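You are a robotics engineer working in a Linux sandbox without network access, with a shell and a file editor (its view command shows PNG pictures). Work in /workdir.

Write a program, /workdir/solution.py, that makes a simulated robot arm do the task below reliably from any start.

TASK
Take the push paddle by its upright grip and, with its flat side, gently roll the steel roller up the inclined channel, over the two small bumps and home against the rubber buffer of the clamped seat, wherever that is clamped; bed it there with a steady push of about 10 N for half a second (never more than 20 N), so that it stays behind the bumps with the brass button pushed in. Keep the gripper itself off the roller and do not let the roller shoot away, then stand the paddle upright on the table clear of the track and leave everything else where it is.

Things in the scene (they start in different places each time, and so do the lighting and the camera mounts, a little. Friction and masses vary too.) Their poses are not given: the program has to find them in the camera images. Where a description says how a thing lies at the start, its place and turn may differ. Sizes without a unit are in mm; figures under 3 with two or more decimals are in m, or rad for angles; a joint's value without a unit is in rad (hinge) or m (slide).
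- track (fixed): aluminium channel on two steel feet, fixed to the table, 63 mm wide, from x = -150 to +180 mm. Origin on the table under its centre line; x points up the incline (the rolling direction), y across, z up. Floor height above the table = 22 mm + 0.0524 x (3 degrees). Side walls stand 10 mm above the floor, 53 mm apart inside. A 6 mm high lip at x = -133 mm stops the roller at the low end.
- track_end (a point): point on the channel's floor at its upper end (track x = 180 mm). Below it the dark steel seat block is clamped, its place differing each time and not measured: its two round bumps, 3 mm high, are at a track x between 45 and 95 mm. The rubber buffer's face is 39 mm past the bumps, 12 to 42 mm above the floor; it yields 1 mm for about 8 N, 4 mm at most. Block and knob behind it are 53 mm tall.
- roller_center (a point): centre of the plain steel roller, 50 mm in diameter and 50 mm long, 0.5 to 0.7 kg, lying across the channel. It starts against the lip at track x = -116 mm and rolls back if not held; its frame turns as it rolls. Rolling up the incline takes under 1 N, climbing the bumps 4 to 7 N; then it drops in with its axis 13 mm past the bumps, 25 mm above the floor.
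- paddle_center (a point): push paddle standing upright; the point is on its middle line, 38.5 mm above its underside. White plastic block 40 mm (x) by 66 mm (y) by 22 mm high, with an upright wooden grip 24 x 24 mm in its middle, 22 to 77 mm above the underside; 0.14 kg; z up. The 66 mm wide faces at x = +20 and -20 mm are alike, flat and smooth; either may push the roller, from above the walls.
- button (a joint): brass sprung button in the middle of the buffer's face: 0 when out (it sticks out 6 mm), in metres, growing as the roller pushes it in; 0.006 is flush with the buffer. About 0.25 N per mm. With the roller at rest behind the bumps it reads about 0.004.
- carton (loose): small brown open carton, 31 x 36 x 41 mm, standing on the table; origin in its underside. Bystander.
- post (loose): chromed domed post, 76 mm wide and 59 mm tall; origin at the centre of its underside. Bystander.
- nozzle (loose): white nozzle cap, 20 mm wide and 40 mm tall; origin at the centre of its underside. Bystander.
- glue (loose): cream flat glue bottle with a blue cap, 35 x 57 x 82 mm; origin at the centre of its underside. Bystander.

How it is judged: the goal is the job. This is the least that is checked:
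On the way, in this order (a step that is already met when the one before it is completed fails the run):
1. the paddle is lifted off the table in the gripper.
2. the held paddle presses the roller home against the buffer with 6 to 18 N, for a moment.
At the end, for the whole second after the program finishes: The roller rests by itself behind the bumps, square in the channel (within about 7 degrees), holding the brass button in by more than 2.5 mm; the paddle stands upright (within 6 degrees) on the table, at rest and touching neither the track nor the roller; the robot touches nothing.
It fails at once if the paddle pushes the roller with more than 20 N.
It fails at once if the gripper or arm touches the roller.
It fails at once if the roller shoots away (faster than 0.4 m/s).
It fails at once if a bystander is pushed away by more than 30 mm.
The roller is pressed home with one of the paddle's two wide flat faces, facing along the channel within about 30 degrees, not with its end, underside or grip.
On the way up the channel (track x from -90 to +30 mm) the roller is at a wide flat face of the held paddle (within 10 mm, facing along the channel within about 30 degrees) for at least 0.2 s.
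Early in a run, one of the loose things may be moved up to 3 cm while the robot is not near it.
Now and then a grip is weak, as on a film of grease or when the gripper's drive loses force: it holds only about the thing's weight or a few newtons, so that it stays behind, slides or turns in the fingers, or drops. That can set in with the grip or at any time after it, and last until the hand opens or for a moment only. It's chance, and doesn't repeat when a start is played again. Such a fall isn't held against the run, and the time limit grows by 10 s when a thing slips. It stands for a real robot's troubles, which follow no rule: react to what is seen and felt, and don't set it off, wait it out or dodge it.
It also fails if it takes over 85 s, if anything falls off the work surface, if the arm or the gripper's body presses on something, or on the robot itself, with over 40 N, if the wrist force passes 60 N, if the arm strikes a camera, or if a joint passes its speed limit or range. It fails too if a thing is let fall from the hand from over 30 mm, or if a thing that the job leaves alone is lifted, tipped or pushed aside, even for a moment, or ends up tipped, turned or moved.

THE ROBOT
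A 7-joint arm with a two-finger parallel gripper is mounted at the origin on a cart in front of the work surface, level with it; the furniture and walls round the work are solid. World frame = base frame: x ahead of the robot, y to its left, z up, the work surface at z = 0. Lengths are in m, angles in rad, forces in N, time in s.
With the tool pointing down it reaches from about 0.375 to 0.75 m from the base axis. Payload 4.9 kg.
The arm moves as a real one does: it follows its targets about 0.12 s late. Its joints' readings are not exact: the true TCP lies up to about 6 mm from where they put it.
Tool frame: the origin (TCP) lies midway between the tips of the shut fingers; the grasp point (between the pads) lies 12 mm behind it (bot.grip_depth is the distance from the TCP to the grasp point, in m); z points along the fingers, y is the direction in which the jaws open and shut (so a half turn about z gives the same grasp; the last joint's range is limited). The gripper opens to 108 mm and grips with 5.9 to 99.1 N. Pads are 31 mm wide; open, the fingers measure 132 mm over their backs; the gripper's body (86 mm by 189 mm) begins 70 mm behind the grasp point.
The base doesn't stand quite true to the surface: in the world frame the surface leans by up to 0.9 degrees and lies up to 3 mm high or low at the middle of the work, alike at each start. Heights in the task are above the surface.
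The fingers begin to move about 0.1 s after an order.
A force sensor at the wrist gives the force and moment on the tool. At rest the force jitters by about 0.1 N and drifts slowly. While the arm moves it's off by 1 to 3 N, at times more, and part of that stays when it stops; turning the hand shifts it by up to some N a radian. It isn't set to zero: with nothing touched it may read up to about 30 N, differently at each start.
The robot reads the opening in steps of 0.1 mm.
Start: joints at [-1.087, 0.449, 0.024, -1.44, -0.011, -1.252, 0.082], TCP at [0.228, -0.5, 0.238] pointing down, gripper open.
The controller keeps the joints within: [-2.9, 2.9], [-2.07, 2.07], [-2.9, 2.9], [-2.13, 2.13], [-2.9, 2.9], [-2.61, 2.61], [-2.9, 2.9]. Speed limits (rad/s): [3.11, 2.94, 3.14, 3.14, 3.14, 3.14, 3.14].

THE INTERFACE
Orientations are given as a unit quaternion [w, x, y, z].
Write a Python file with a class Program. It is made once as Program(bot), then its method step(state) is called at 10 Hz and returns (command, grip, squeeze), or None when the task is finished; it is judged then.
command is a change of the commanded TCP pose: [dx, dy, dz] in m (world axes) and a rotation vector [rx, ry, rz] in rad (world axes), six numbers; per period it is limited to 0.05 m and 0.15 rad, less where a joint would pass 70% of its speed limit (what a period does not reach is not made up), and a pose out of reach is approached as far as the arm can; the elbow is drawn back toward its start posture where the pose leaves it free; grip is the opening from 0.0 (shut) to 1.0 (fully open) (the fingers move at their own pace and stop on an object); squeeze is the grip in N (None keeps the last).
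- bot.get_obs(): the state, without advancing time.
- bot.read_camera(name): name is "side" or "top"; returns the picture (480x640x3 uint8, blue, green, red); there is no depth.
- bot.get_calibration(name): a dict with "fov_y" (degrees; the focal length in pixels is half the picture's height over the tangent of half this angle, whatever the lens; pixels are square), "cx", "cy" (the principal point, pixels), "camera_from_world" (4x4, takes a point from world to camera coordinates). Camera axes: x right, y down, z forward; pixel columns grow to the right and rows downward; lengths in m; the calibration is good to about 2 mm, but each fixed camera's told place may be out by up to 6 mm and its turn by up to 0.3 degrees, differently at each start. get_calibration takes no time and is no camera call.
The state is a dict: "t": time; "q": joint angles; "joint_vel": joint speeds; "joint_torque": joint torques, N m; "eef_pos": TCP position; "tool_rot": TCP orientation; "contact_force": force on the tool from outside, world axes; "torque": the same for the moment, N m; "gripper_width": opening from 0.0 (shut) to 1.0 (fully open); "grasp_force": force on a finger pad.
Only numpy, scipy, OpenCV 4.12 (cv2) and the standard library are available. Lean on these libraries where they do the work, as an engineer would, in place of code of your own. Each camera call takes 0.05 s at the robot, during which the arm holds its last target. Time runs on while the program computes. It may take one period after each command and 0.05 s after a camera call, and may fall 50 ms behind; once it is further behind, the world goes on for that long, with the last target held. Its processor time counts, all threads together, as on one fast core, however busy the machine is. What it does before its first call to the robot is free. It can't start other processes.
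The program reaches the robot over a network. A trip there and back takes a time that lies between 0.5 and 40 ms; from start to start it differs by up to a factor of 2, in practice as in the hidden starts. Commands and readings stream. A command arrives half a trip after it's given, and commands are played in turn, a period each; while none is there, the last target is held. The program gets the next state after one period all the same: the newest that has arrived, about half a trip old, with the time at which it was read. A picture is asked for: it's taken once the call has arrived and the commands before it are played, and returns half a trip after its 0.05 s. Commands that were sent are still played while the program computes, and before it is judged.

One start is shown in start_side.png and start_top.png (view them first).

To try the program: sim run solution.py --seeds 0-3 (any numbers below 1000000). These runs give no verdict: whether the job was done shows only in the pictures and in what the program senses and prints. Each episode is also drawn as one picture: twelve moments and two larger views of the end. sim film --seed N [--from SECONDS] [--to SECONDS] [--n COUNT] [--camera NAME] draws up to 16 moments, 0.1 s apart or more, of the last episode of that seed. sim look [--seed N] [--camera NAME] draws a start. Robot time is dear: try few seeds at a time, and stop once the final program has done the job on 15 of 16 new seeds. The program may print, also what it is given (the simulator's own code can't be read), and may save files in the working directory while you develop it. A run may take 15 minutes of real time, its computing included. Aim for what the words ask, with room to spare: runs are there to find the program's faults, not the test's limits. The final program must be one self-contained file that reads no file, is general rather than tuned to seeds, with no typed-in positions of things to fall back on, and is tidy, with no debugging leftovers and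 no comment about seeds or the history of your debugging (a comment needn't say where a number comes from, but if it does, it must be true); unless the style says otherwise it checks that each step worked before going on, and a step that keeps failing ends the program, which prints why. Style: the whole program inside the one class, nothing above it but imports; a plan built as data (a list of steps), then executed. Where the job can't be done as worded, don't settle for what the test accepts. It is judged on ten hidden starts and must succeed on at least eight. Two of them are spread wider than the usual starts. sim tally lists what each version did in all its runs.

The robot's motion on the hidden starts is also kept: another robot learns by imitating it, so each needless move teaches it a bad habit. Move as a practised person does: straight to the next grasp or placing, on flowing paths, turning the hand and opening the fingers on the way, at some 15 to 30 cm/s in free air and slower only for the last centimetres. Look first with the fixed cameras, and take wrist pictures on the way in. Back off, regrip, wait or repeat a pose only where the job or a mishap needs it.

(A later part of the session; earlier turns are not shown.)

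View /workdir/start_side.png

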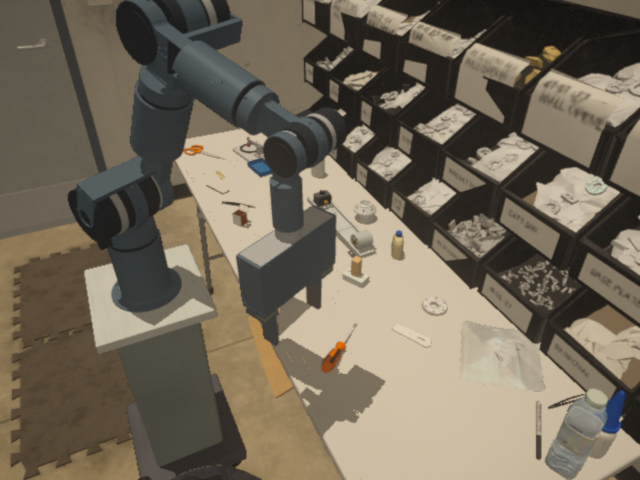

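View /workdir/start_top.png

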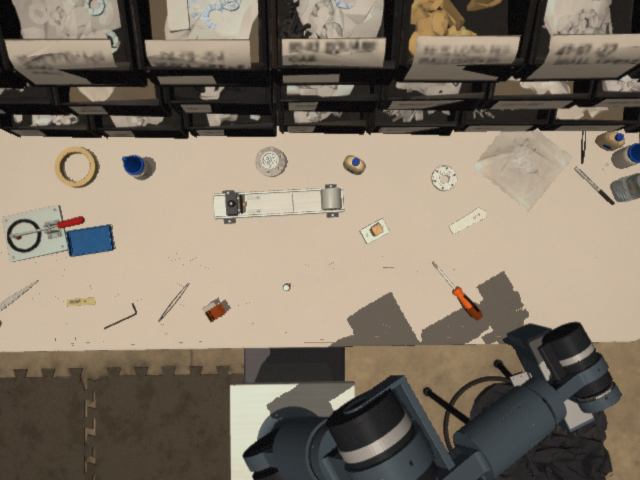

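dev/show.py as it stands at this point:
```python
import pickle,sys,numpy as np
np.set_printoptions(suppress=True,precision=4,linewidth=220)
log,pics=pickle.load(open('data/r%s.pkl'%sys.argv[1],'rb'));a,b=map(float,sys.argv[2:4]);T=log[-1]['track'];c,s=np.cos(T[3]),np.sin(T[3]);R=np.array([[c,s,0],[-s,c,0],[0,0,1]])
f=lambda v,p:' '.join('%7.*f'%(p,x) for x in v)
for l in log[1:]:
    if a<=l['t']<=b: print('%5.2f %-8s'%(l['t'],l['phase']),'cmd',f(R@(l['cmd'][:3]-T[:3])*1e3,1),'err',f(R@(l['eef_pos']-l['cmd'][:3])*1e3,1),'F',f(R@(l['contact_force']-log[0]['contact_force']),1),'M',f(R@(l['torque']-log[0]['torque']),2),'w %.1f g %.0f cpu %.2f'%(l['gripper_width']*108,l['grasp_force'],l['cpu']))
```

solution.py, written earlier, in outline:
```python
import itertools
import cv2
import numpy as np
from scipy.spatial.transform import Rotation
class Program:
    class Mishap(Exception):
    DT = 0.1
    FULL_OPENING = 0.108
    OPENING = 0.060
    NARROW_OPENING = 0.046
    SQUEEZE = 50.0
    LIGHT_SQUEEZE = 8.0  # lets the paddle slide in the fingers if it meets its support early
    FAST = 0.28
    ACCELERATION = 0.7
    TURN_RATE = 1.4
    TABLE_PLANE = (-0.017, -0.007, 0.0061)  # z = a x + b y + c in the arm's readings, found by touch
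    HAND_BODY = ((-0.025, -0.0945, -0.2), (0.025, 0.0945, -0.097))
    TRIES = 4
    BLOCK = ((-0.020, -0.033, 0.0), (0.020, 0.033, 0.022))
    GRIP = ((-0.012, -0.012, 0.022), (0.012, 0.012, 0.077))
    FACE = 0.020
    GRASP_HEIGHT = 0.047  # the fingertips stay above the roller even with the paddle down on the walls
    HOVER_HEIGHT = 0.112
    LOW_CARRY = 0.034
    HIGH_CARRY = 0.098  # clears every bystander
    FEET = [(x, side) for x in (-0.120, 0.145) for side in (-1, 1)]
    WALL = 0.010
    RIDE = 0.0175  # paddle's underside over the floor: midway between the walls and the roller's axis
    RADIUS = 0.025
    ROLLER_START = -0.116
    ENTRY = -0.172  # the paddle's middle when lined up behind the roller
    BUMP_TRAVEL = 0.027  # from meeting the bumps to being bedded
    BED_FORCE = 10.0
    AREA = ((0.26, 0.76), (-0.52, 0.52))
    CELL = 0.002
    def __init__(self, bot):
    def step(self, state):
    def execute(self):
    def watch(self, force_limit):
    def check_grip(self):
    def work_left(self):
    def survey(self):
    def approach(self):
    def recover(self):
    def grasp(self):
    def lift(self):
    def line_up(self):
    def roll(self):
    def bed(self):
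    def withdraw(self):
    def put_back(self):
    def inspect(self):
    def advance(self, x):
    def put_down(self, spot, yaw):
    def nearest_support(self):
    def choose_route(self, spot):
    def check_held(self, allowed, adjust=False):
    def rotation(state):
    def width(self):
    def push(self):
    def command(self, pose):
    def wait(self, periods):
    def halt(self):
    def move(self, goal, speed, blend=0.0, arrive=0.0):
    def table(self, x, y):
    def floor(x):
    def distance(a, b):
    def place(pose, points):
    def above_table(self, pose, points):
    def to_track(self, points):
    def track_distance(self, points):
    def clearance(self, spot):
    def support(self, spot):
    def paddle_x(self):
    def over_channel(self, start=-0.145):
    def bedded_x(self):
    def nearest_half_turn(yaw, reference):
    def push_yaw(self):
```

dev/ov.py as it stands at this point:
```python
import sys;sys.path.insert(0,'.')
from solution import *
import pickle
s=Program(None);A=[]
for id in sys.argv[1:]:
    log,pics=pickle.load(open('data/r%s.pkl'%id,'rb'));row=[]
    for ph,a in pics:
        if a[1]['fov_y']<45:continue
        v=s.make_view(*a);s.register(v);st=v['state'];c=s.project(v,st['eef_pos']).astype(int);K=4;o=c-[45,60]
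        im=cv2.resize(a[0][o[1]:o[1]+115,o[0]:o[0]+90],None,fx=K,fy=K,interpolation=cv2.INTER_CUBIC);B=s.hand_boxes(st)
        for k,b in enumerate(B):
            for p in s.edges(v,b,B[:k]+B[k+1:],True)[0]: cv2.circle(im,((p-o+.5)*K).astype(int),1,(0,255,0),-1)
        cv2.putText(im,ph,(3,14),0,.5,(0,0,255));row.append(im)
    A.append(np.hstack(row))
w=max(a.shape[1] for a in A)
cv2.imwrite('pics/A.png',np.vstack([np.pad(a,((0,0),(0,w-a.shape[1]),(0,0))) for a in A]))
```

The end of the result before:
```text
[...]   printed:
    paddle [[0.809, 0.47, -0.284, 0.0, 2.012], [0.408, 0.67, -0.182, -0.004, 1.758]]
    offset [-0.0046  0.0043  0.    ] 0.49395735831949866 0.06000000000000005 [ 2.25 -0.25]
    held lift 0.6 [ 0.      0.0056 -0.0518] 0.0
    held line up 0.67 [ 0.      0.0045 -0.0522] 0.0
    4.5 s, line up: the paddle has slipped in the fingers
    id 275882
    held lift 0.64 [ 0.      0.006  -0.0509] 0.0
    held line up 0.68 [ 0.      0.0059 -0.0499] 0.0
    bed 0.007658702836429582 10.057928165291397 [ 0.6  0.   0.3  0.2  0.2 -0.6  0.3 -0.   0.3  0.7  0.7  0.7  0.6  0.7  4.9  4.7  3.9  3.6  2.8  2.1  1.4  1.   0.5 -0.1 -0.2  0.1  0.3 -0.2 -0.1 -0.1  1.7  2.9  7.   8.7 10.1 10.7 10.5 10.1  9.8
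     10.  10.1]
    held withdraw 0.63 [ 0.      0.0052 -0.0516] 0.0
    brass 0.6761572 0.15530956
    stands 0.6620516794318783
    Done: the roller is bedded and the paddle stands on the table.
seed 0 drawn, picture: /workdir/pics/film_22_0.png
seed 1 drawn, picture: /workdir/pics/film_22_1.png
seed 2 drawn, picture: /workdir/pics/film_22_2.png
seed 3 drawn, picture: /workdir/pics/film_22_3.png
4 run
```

```bash
cd /workdir; mkdir -p keep; cp data/r*.pkl keep/; cat > dev/ov2.py <<'E'
import sys;sys.path.insert(0,'.')
from solution import *
import pickle
s=Program(None);A=[]
for id in sys.argv[1:]:
    log,pics=pickle.load(open('keep/r%s.pkl'%id,'rb'));row=[];row2=[];seen=set()
    for ph,a in pics:
        if ph=='inspect' and a[1]['fov_y']<45 and 'top' not in seen:
            seen.add('top');v=s.make_view(*a);c=s.project(v,s.place(log[-1]['track'],(.09,0,.04))[0]).astype(int);t1=cv2.resize(a[0][c[1]-24:c[1]+24,c[0]-24:c[0]+24],None,fx=6,fy=6,interpolation=cv2.INTER_CUBIC);t2=cv2.resize(pics[0][1][0][c[1]-24:c[1]+24,c[0]-24:c[0]+24],None,fx=6,fy=6,interpolation=cv2.INTER_CUBIC)
        if a[1]['fov_y']<45 or ph in seen or ph=='recover':continue
        seen.add(ph)
        v=s.make_view(*a);s.register(v);st=v['state'];fr=(s.rotation(st)*Rotation.from_euler('xz',(np.pi,np.pi/2))).as_matrix()
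        P=st['eef_pos']-[0,0,.047]
        if ph in('approach','inspect'):P[2]=s.table(*P[:2])
        c=s.project(v,P).astype(int);K=6;o=c-[24,38]
        cr=a[0][o[1]:o[1]+48,o[0]:o[0]+48].astype('f4');im=cv2.resize((cr/cr.max()*255).astype('u1'),None,fx=K,fy=K,interpolation=cv2.INTER_CUBIC);row.append(im.copy());B=s.hand_boxes(st)
        bl,gr=(fr,P,*s.BLOCK),(fr,P,*s.GRIP)
        for p in np.r_[s.edges(v,bl,B+[gr],False)[0],s.edges(v,gr,B,True)[0],s.edges(v,B[1],B[::2]+[gr],True)[0],s.edges(v,B[2],B[:2]+[gr],True)[0]]: cv2.circle(im,((p-o+.5)*K).astype(int),1,(0,255,0),-1)
        row2.append(im)
    row=(row+[row[0]*0])[:5];row2=(row2+[row[0]*0])[:5]
    A+=[np.hstack(row+[t2]),np.hstack(row2+[t1])]
cv2.imwrite('pics/A.png',np.vstack(A))
E
python3 dev/ov2.py 211586 268150 275882
```

View /workdir/pics/A.png

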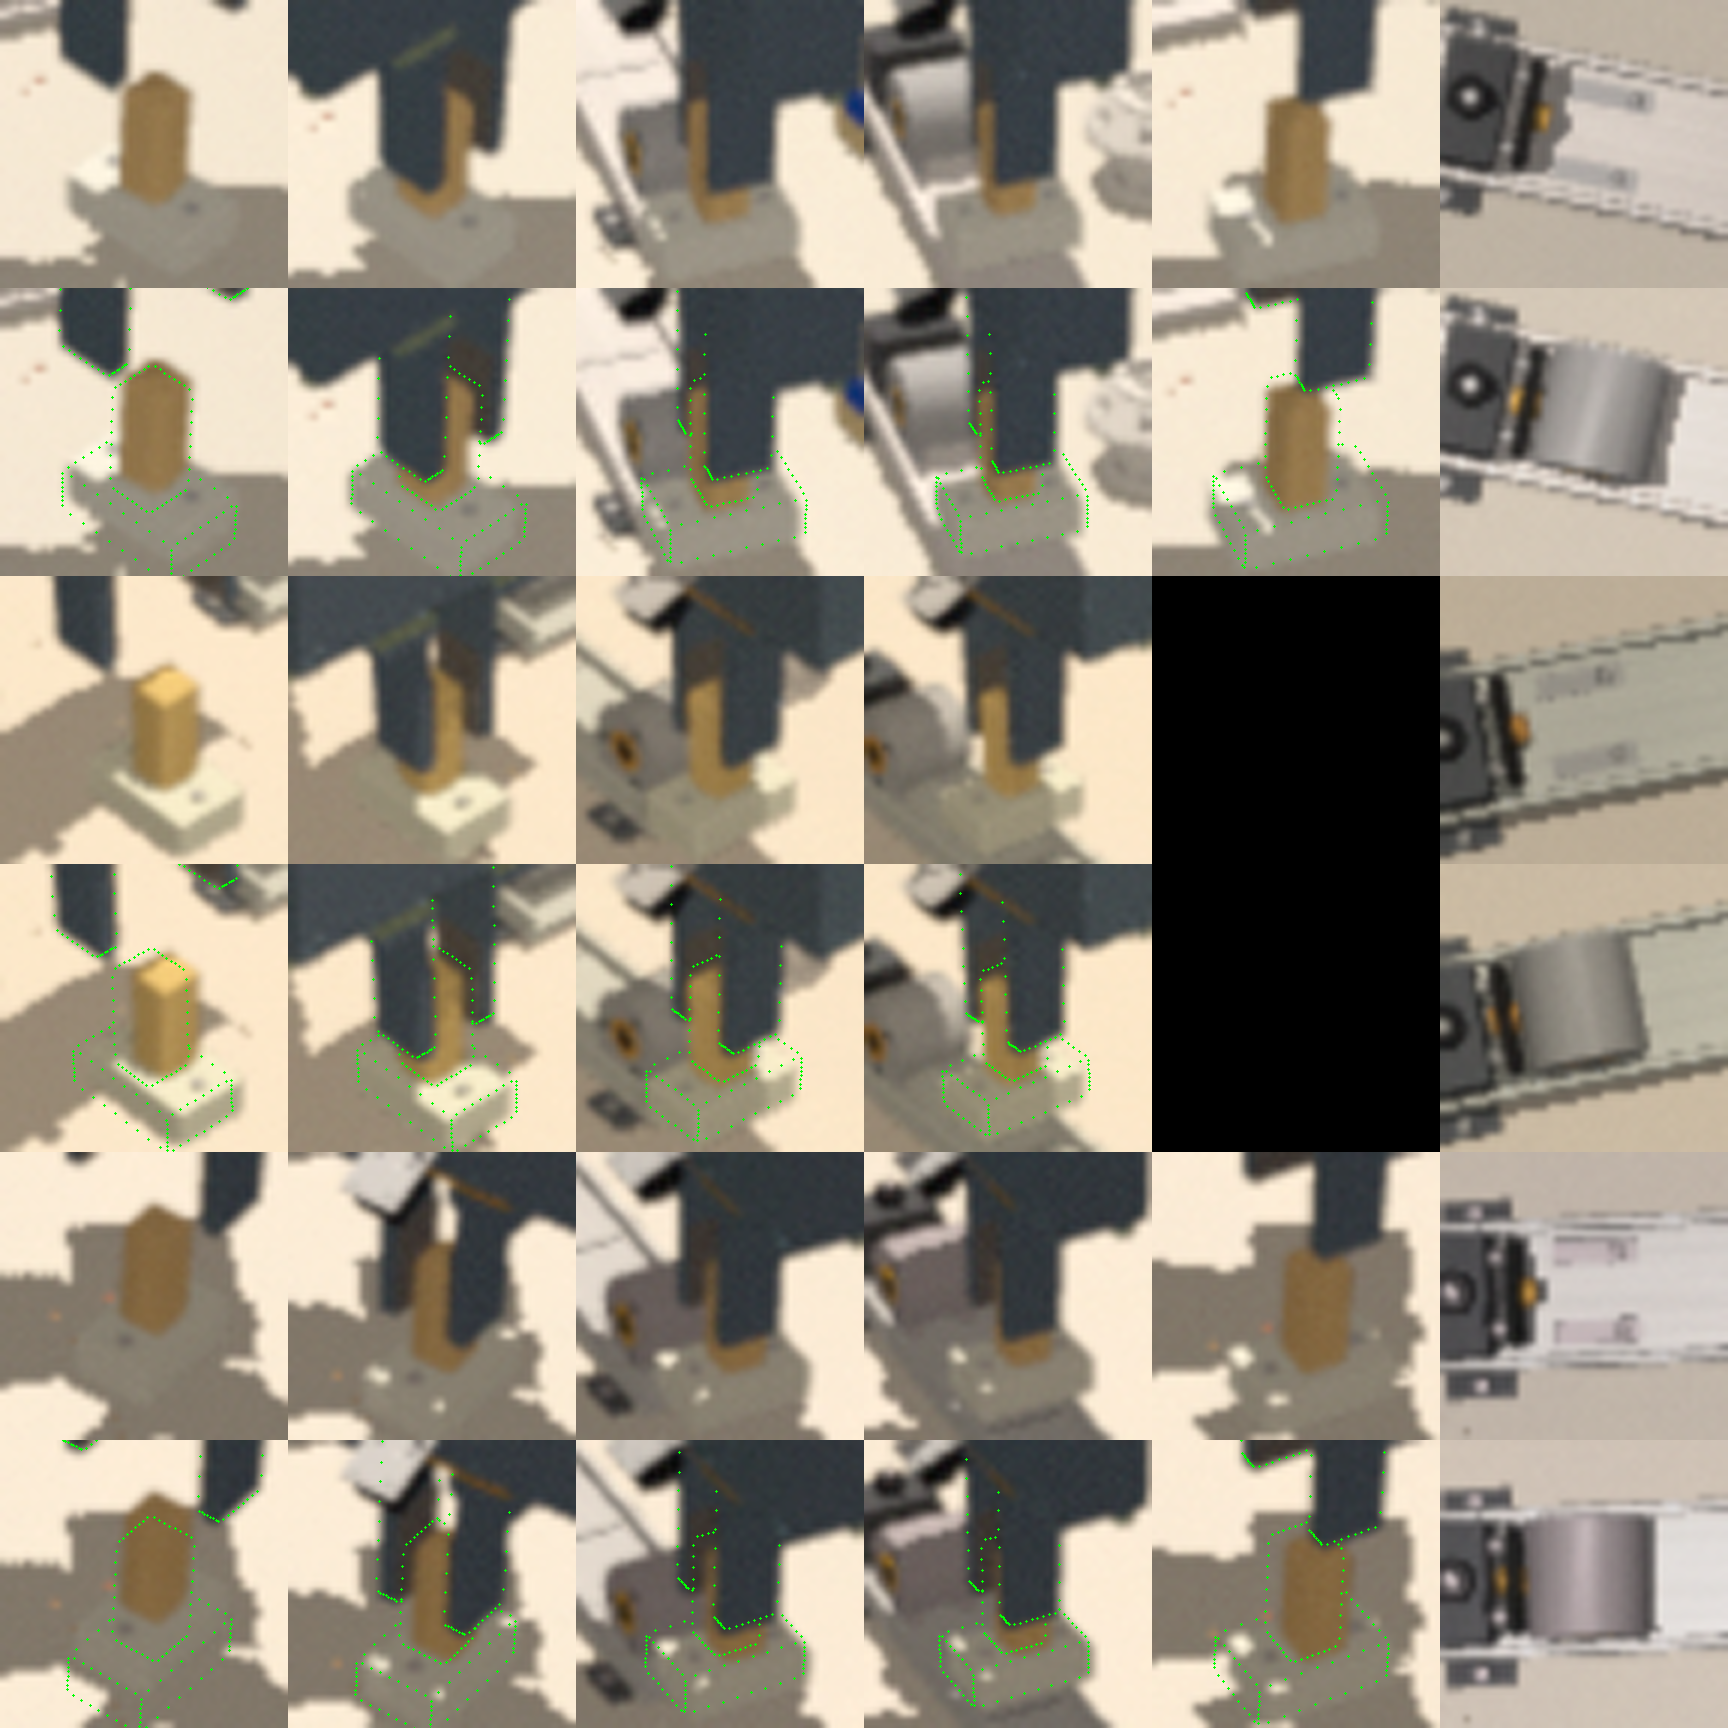

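```bash
cd /workdir; cat > dev/p5.py <<'E'
import sys;sys.path.insert(0,'.')
from solution import *
import pickle,glob
np.set_printoptions(suppress=True,precision=1,linewidth=220)
class Q(Program):
    def match_paddle(self, view, matrix, origin, reach, rounds=3):
        hand = self.hand_boxes(view["state"])
        block, grip = (matrix, origin, *self.BLOCK), (matrix, origin, *self.GRIP)
        rim, rim_normals, rim_weights = self.edges(view, block, hand + [grip], False)
        wood, wood_normals, wood_weights = self.edges(view, grip, hand, True)
        pixel = self.project(view, origin)
        L=np.clip(view['yellow'],0,.6)*3 if self.raw else view['wood']
        def score(shifts):
            a, b, c = (self.sample(view["log"], rim + d * rim_normals + shifts[:, None]) for d in (-1.2, 0, 1.2))
            sharp = np.minimum((np.abs(a - b) + np.abs(c - b)) @ np.ones(3, np.float32) / self.sat, 1)
            inside, outside = (self.sample(L, wood + d * wood_normals + shifts[:, None]) for d in (-self.d, self.d))
            return self.w*sharp @ rim_weights / rim_weights.sum() + (1-self.w)*(inside - outside) @ wood_weights / wood_weights.sum()
        shift, best = self.climb(score, (0, 0), (1, 1), reach, rounds)
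        return best, pixel + shift
s=Q(None);D=[]
for f in sorted(glob.glob('keep/r*.pkl')):
    log,pics=pickle.load(open(f,'rb'));seen=set();R=[]
    for ph,a in pics:
        if ph=='recover' and '268150' in f:break
        if a[1]['fov_y']<45 or ph in seen or ph=='recover':continue
        seen.add(ph);v=s.make_view(*a);s.register(v);R.append((ph,v))
    P=s.find_paddle(s.make_view(*pics[0][1])) if (setattr(s,'track',log[-1]['track']),s.__dict__.update(raw=0,sat=.6,d=1.3,w=.5)) else 0
    D.append((f,R,P,log[-1]['track']))
for raw,w,sat,d,h,top in[(0,.5,.6,1.3,12,77),(0,.0,.6,1.3,12,77),(0,.0,.6,1,11,76),(1,.0,.6,1,11,76),(0,.25,.2,1,11,76),(0,.25,.2,1,10.5,75)]:
    s.raw,s.w,s.sat,s.d=raw,w,sat,d;s.GRIP=((-h/1e3,-h/1e3,.022),(h/1e3,h/1e3,top/1e3));print(raw,w,sat,d,h,top)
    for f,R,P,T in D:
        out=''
        for ph,v in R:
            if ph=='approach': r=s.fit_standing(v,P[:3],[P[3]],15);out+='off %s %.2f '%((np.array(r[1:3])-P[:2])*1e3,r[0])
            elif ph!='inspect': sc,o,t=s.find_held(v);out+=' | %s %.2f %4.1f'%(o[1:]*1e3,sc,t)
        print('  ',f[6:12],out)
E
python3 dev/p5.py | grep -v ^paddle
```

```text
0 0.5 0.6 1.3 12 77
   161788 off [5.1 7. ] 0.67  | [ -3.7 -46.4] 0.71  0.0 | [ -2.1 -48.3] 0.85  0.0 | [ -3.  -47.3] 0.89  0.0
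   211586 off [-8.4 -0.8] 0.51  | [ -3.9 -47.8] 0.59  0.0 | [ -2. -50.] 0.72  0.0 | [ -0.7 -47.7] 0.71  0.0
   268150 off [-0.2 -9.6] 0.75  | [ -3.5 -49.1] 0.70  0.0 | [ -2.4 -51.3] 0.71  0.0 | [ -1.8 -50. ] 0.67  0.0
   275882 off [-4.6  4.3] 0.49  | [  5.6 -51.8] 0.60  0.0 | [  4.5 -52.2] 0.67  0.0 | [  4.5 -49.3] 0.63  0.0
0 0.0 0.6 1.3 12 77
   161788 off [5.7 6.7] 0.62  | [ -3.6 -47.2] 0.80  0.0 | [ -2.2 -50.1] 0.88  0.0 | [ -3.  -47.3] 0.90  0.0
   211586 off [-8.4 -0.8] 0.60  | [ -4.7 -47.5] 0.81  0.0 | [ -1.3 -50.2] 0.87  0.0 | [ -0.7 -48.6] 0.84  0.0
   268150 off [-0.2 -9.6] 0.80  | [ -3.5 -49.1] 0.87  0.0 | [ -2.4 -50.4] 0.93  0.0 | [ -1.8 -50.9] 0.86  0.0
   275882 off [-5.   3.5] 0.76  | [  5.6 -50.9] 0.81  0.0 | [  4.5 -53.1] 0.79  0.0 | [  4.5 -51.1] 0.59  0.0
0 0.0 0.6 1 11 76
   161788 off [5.6 7.8] 0.75  | [ -2.7 -47.4] 0.77  0.0 | [ -2.2 -50.1] 0.88  0.0 | [ -3.  -47.3] 0.92  0.0
   211586 off [-7.8 -1.1] 0.72  | [ -3.1 -48.2] 0.79  0.0 | [ -2.7 -49.8] 0.91  0.0 | [ -1.4 -49.4] 0.84  0.0
   268150 off [ 0.9 -9. ] 0.84  | [ -2.6 -48.6] 0.90  0.0 | [ -3.2 -50. ] 0.90  0.0 | [ -2.6 -50.6] 0.89  0.0
   275882 off [-4.6  4.3] 0.83  | [  3.8 -50.5] 0.81  0.0 | [  4.5 -54. ] 0.82  0.0 | [  1.5 -51.1] 0.59 -0.1
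1 0.0 0.6 1 11 76
   161788 off [6.2 7.5] 0.72  | [ -2.7 -47.4] 0.77  0.0 | [ -2.2 -50.1] 0.88  0.0 | [ -3.  -47.3] 0.92  0.0
   211586 off [-7.8 -1.1] 0.71  | [ -3.1 -48.2] 0.75  0.0 | [ -2.7 -49.8] 0.89  0.0 | [ -1.4 -49.4] 0.81  0.0
   268150 off [ 0.5 -9.9] 0.82  | [ -2.6 -48.6] 0.88  0.0 | [ -3.2 -50. ] 0.90  0.0 | [ -1.8 -50.9] 0.90  0.0
   275882 off [-4.6  4.3] 0.80  | [  4.7 -50.2] 0.80  0.0 | [  4.5 -53.1] 0.77  0.0 | [  3.8 -50.9] 0.56  0.0
0 0.25 0.2 1 11 76
   161788 off [5.6 7.8] 0.78  | [ -2.7 -47.4] 0.80  0.0 | [ -2.2 -50.1] 0.91  0.0 | [ -3.  -47.3] 0.94  0.0
   211586 off [-7.3 -0.3] 0.71  | [ -3.1 -48.2] 0.77  0.0 | [ -2.7 -49.8] 0.90  0.0 | [ -1.4 -49.4] 0.84  0.0
   268150 off [ 0.9 -9. ] 0.84  | [ -2.6 -48.6] 0.86  0.0 | [ -3.2 -50. ] 0.88  0.0 | [ -2.6 -50.6] 0.87  0.0
   275882 off [-4.6  4.3] 0.77  | [  4.7 -50.2] 0.78  0.0 | [  4.5 -53.1] 0.82  0.0 | [  1.5 -50.2] 0.67 -0.1
0 0.25 0.2 1 10.5 75
   161788 off [6.2 8.6] 0.88  | [ -1.8 -46.7] 0.79  0.0 | [ -2.9 -49.9] 0.91  0.0 | [ -3.  -47.3] 0.93  0.0
   211586 off [-7.3 -0.3] 0.82  | [ -2.3 -47.7] 0.77  0.0 | [ -2.7 -49.8] 0.90  0.0 | [ -1.4 -49.4] 0.87  0.0
   268150 off [ 0.9 -9. ] 0.88  | [ -1.7 -48.1] 0.85  0.0 | [ -4.1 -49.7] 0.86  0.0 | [ -2.6 -50.6] 0.88  0.0
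   275882 off [-4.1  5.2] 0.82  | [  3.7 -49.6] 0.77  0.0 | [  3.8 -52.8] 0.82  0.0 | [  0.7 -50.9] 0.73 -0.1
```

```bash
cd /workdir; for i in 161788 211586 275882; do python3 dev/show.py $i 0 30 | awk '/ roll /{n++} n>0&&n<9' | cut -c1-135; echo; done;  python3 dev/show.py 161788 2 4.8|cut -c1-140; python3 dev/ov2.py 161788;python3 dev/ov.py 161788 >/dev/null; mv pics/A.png pics/B.png; python3 dev/ov2.py 161788
```

View /workdir/pics/A.png

```text
 6.34 roll     cmd  -174.3    -0.3    80.1 err   -11.3    -1.9     1.0 F     1.6     0.3    -1.6 M    0.10   -0.15   -0.03 w 23.9 g 50 
 6.51 roll     cmd  -170.3    -2.1    81.4 err    -4.1     1.5    -0.6 F    -0.2     0.6    -1.8 M    0.15   -0.09   -0.03 w 23.9 g 50 
 6.61 roll     cmd  -166.3    -2.1    81.6 err    -5.5     0.3     0.2 F    -0.7    -0.0    -1.8 M    0.07   -0.05   -0.03 w 23.9 g 50 
 6.71 roll     cmd  -162.3    -2.1    81.8 err    -6.1    -0.3     0.4 F    -0.6    -0.8    -1.8 M    0.08    0.08   -0.02 w 23.9 g 50 
 6.81 roll     cmd  -158.3    -2.1    81.9 err    -5.8    -0.1     0.1 F    -0.1    -1.0    -0.8 M    0.10    0.03   -0.02 w 23.9 g 50 
 6.91 roll     cmd  -154.3    -2.1    82.1 err    -5.3    -0.1    -0.0 F    -0.3     0.4    -0.9 M    0.09    0.00   -0.03 w 23.9 g 50 
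 7.01 roll     cmd  -150.3    -2.1    82.3 err    -5.1    -0.1    -0.0 F    -0.5    -0.3    -1.2 M    0.10    0.02   -0.03 w 23.9 g 50 
 7.11 roll     cmd  -143.3    -2.1    82.6 err    -7.8    -0.1    -0.1 F    -0.9    -0.3    -0.8 M    0.10    0.12   -0.02 w 23.9 g 50 

 4.72 roll     cmd  -172.1    -0.0    80.3 err    -6.0    -0.5     0.7 F     0.2     0.6    -1.3 M   -0.05   -0.03   -0.04 w 23.9 g 50 
 4.87 roll     cmd  -168.1    -2.0    83.5 err    -3.7     1.7    -2.7 F    -0.6     0.5    -1.9 M   -0.03    0.07   -0.05 w 23.9 g 50 
 4.97 roll     cmd  -164.1    -2.0    83.7 err    -5.0     0.8    -1.2 F    -0.5     0.3    -1.1 M   -0.04    0.10   -0.05 w 23.9 g 50 
 5.07 roll     cmd  -160.1    -2.0    83.8 err    -5.3    -0.0    -0.3 F    -0.8     0.1    -2.0 M   -0.07    0.07   -0.03 w 23.9 g 50 
 5.17 roll     cmd  -156.1    -2.0    84.0 err    -5.1     0.1    -0.2 F    -1.4     0.8    -2.0 M   -0.03    0.08   -0.05 w 23.9 g 50 
 5.27 roll     cmd  -152.1    -2.0    84.2 err    -4.8     0.2    -0.2 F    -0.9    -0.0    -1.4 M   -0.05    0.07   -0.05 w 23.9 g 50 
 5.37 roll     cmd  -148.1    -2.0    84.3 err    -5.0     0.3    -0.1 F    -0.7     0.6    -1.2 M   -0.04    0.18   -0.05 w 23.9 g 50 
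 5.47 roll     cmd  -141.1    -2.0    84.6 err    -7.5     0.2    -0.2 F    -1.6     0.9    -1.3 M   -0.04    0.31   -0.05 w 23.9 g 50 

 6.69 roll     cmd  -173.1     0.0    79.6 err    -7.9    -0.7    -1.0 F     0.3     0.2    -1.6 M    0.01    0.03   -0.01 w 23.9 g 50 
 6.85 roll     cmd  -169.1     5.9    82.7 err    -3.3    -5.6    -2.7 F     0.0    -0.5    -2.4 M   -0.08   -0.02   -0.02 w 23.9 g 50 
 6.95 roll     cmd  -165.1     5.9    82.9 err    -4.2    -0.8    -1.3 F     0.0     1.0    -2.0 M    0.11   -0.00   -0.02 w 23.9 g 50 
 7.05 roll     cmd  -161.1     5.9    83.1 err    -4.9    -0.1     0.3 F    -0.4    -0.1    -1.3 M    0.03    0.01   -0.01 w 23.9 g 50 
 7.15 roll     cmd  -157.1     5.9    83.3 err    -4.7    -0.3     0.2 F    -0.1    -0.6    -2.4 M    0.02   -0.00   -0.01 w 23.9 g 50 
 7.25 roll     cmd  -153.1     5.9    83.5 err    -4.6    -0.0    -0.2 F    -0.2     0.1    -1.7 M    0.04    0.38   -0.06 w 23.9 g 50 
 7.35 roll     cmd  -149.1     5.9    83.7 err    -4.8     0.0    -0.2 F    -0.9     0.5    -1.5 M    0.02    0.18   -0.02 w 23.9 g 50 
 7.45 roll     cmd  -142.1     5.9    84.0 err    -7.4     0.0    -0.3 F    -1.1     0.3    -1.4 M    0.02    0.23   -0.01 w 23.9 g 50 

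 2.08 grasp    cmd  -424.5   -32.0    99.1 err    -5.7     2.7    11.7 F    -0.3    -0.5     0.4 M   -0.03    0.07    0.01 w 60.0 g 0 cpu 0.
 2.18 grasp    cmd  -423.9   -32.3    84.5 err    -2.5     0.4    16.8 F     1.7    -0.5     0.6 M   -0.04    0.02    0.00 w 60.0 g 0 cpu 0.
 2.28 grasp    cmd  -423.6   -32.5    69.5 err    -1.0    -0.2    18.4 F    -0.1    -1.3     0.1 M   -0.02    0.03    0.02 w 60.0 g 0 cpu 0.
 2.38 grasp    cmd  -423.3   -32.7    58.1 err    -0.4     0.2    14.7 F    -0.5     1.0    -0.3 M   -0.01    0.06    0.01 w 60.0 g 0 cpu 0.
 2.48 grasp    cmd  -423.2   -32.8    51.6 err    -0.1     0.6     8.7 F    -0.3     0.2    -0.7 M   -0.01    0.05    0.01 w 60.0 g 0 cpu 0.
 2.58 grasp    cmd  -423.2   -32.8    50.6 err     0.0     0.6     2.4 F     0.1     0.1    -0.6 M   -0.02    0.06    0.00 w 60.0 g 0 cpu 0.
 2.68 grasp    cmd  -423.2   -32.8    50.6 err    -0.1     0.3     0.3 F    -0.2     0.3    -0.2 M   -0.01    0.03   -0.00 w 52.7 g 0 cpu 0.
 2.78 grasp    cmd  -423.2   -32.8    50.6 err    -0.4    -0.0     0.3 F    -0.1    -0.2     0.1 M   -0.02    0.06   -0.01 w 40.2 g 0 cpu 0.
 2.88 grasp    cmd  -423.2   -32.8    50.6 err    -0.4    -0.1     0.2 F    -0.0    -0.4     0.1 M   -0.07    0.05    0.01 w 27.1 g 0 cpu 0.
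 2.98 lift     cmd  -423.2   -32.8    50.6 err    -0.4    -0.1     0.3 F    -0.6     0.0     1.8 M    0.08    0.14    0.02 w 23.9 g 50 cpu 0
 3.08 lift     cmd  -423.2   -32.8    57.6 err     0.0    -0.1    -6.4 F     0.0    -0.8    -1.6 M   -0.35   -0.02   -0.02 w 23.8 g 50 cpu 0
 3.18 recover  cmd  -423.2   -32.8    69.7 err     0.7     1.1   -14.1 F    -0.4    -0.2    -2.0 M   -0.04    0.04    0.02 w 24.1 g 9 cpu 0.
 3.28 recover  cmd  -423.2   -32.8    69.7 err     0.2     0.1    -3.9 F    -0.2    -0.2    -0.6 M    0.02    0.06    0.01 w 24.1 g 8 cpu 0.
 3.38 recover  cmd  -423.2   -32.8    69.7 err    -0.4    -1.0     1.1 F    -0.2    -0.3     0.0 M   -0.02    0.06   -0.00 w 24.1 g 8 cpu 0.
 3.48 recover  cmd  -423.6   -33.8    70.8 err     0.2     0.5     0.1 F     0.0    -0.0    -0.9 M    0.01    0.05    0.01 w 24.1 g 8 cpu 0.
 3.58 recover  cmd  -423.8   -34.2    65.0 err     0.1     0.4     5.9 F     1.2    -0.6     7.7 M   -0.05   -0.26    0.01 w 24.1 g 8 cpu 0.
 3.68 recover  cmd  -423.7   -33.9    56.1 err    -0.8    -1.3    12.1 F    -0.9     2.9    16.7 M    0.62   -0.03    0.02 w 24.1 g 8 cpu 0.
 3.78 recover  cmd  -423.6   -33.8    52.4 err    -1.3    -1.9     9.0 F    -0.6     1.5    15.5 M    0.25    0.24    0.01 w 24.3 g 8 cpu 0.
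 3.88 recover  cmd  -423.6   -33.8    50.4 err    -1.1    -1.8     5.6 F    -0.6     0.0    15.0 M    0.06    0.19    0.00 w 24.4 g 8 cpu 0.
 3.98 recover  cmd  -423.6   -33.8    50.4 err    -0.6    -0.5     1.7 F     0.4    -0.3    -0.2 M    0.00    0.06    0.02 w 31.6 g 0 cpu 0.
 4.08 grasp    cmd  -423.6   -33.8    50.4 err    -0.3     0.0     0.3 F    -0.4    -0.4    -0.1 M   -0.01    0.07    0.02 w 42.9 g 0 cpu 0.
 4.18 grasp    cmd  -423.6   -33.8    50.4 err    -0.2    -0.2     0.2 F    -0.3    -0.1     0.3 M   -0.02    0.05    0.02 w 45.6 g 0 cpu 0.
 4.28 grasp    cmd  -423.6   -33.8    50.4 err    -0.1    -0.1     0.1 F    -0.1    -0.3     0.3 M   -0.01    0.05    0.02 w 38.8 g 0 cpu 0.
 4.38 grasp    cmd  -423.6   -33.8    50.4 err    -0.1    -0.1    -0.0 F    -0.1    -1.2     0.6 M   -0.14    0.04   -0.00 w 26.3 g 0 cpu 0.
 4.48 lift     cmd  -423.6   -33.8    50.4 err    -0.2    -0.1     0.0 F     0.4    -0.3     5.7 M    0.08   -0.07    0.00 w 23.9 g 50 cpu 0
 4.58 lift     cmd  -423.6   -33.8    57.4 err    -0.0     0.0    -6.7 F    -0.2    -0.6    -1.6 M   -0.06    0.08    0.01 w 23.9 g 50 cpu 0
 4.68 lift     cmd  -423.6   -33.8    69.5 err     0.5     1.4   -14.4 F    -0.4     0.5    -1.9 M    0.03    0.05    0.01 w 23.9 g 50 cpu 0
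 4.78 line up  cmd  -423.6   -33.8    76.7 err     0.1     0.5   -10.8 F     0.1    -0.2    -1.3 M   -0.01    0.07    0.02 w 23.9 g 50 cpu 0
```

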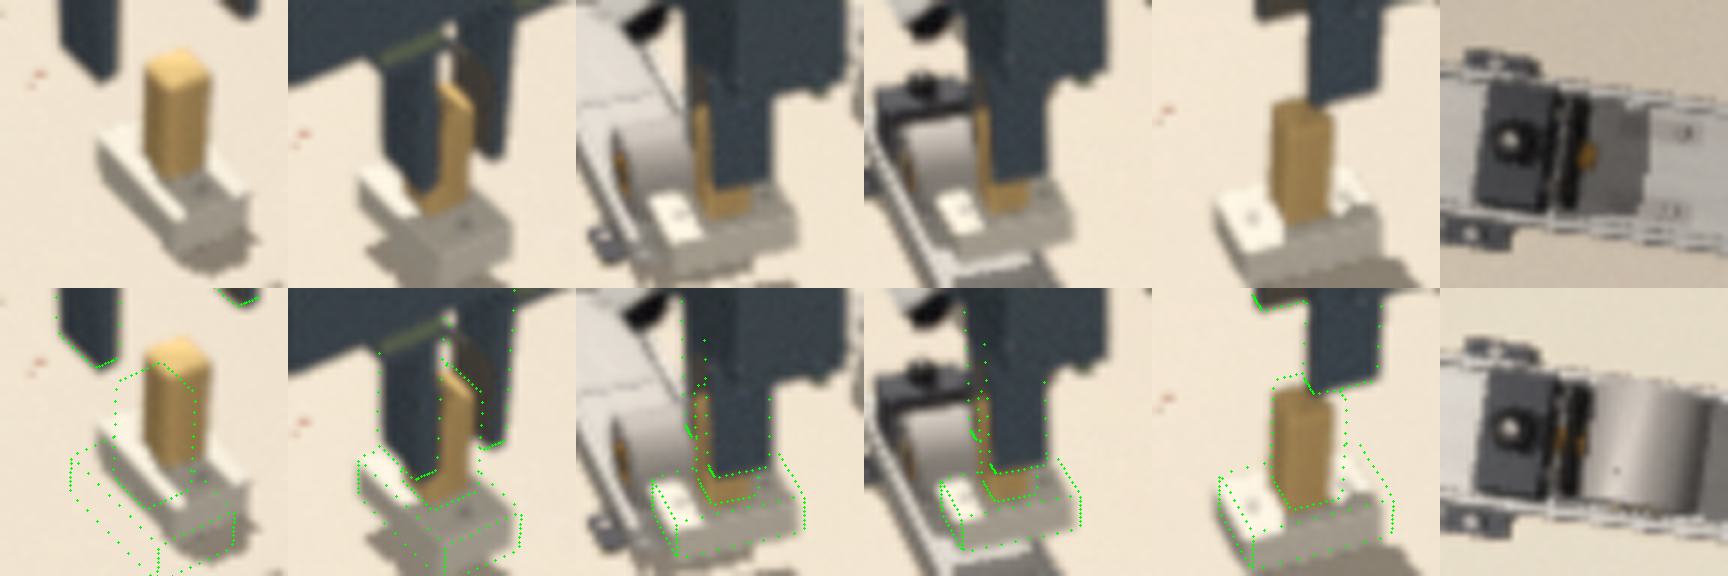

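```bash
cd /workdir; python3 - <<'E'
import sys;sys.path.insert(0,'.')
from solution import *
import pickle
np.set_printoptions(suppress=True,precision=4,linewidth=220)
s=Program(None)
for g,id in((2,'161788'),(0,'211586'),(3,'275882')):
    d=pickle.load(open('data/g%03d.pkl'%g,'rb'));log,pics=pickle.load(open('keep/r%s.pkl'%id,'rb'));s.track=log[-1]['track']
    v=s.make_view(*pics[0][1]);P=s.find_paddle(v);print('mid',pics[1][1][2]['t'],np.array(s.fit_standing(s.make_view(*pics[1][1]),P[:3],[P[3]],15)))
    for a in((*d['side'],d['st'],d['st']),pics[2][1]):
        v=s.make_view(*a);r=s.fit_standing(v,P[:3],[P[3]],15);s.register(v);print(a[2]['t'],np.array(r),v['c']-v['c0'])
    # top-camera self check: hand body top corners
    for ph,a in pics:
        if ph in('line up','withdraw'):
            v=s.make_view(*a);s.register(v);print(ph,v['c']-v['c0'])
E
```

```text
paddle [[0.836, 0.526, -0.325, -0.001, 0.06], [0.393, 0.716, 0.504, -0.009, 2.012]]
mid 1.0583 [ 0.8351  0.5262 -0.324  -0.0006  0.06  ]
0.0 [ 0.6805  0.5266 -0.3151 -0.0006 -0.03  ] [ 0.5  -3.75]
1.8167 [ 0.6921  0.5413 -0.3054 -0.0006 -0.03  ] [ 0.75 -4.  ]
line up [ 0.5  -3.75]
withdraw [ 0.25 -3.5 ]
paddle [[0.745, 0.523, -0.324, -0.001, 0.224], [0.27, 0.712, 0.5, -0.009, 2.139]]
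mid 1.15 [ 0.7484  0.5227 -0.3235 -0.0005  0.2242]
0.0 [ 0.7081  0.5172 -0.3248 -0.0005  0.1942] [-0.75 -0.25]
1.9083 [ 0.5122  0.5149 -0.3235 -0.0005  0.3142] [ 0.   -0.25]
line up [-0.5 -0.5]
withdraw [-0.5 -0.5]
paddle [[0.809, 0.47, -0.284, 0.0, 2.012], [0.408, 0.67, -0.182, -0.004, 1.758]]
mid 1.125 [ 0.813   0.4701 -0.284   0.0001  2.042 ]
0.0 [ 0.7341  0.4719 -0.2805  0.0001  2.102 ] [ 1.5 -0.5]
1.7833 [ 0.5026  0.4715 -0.2814  0.0001  2.102 ] [ 2.25 -0.25]
line up [ 2.25 -1.  ]
line up [ 2.  -0.5]
withdraw [ 2.25 -0.5 ]
```

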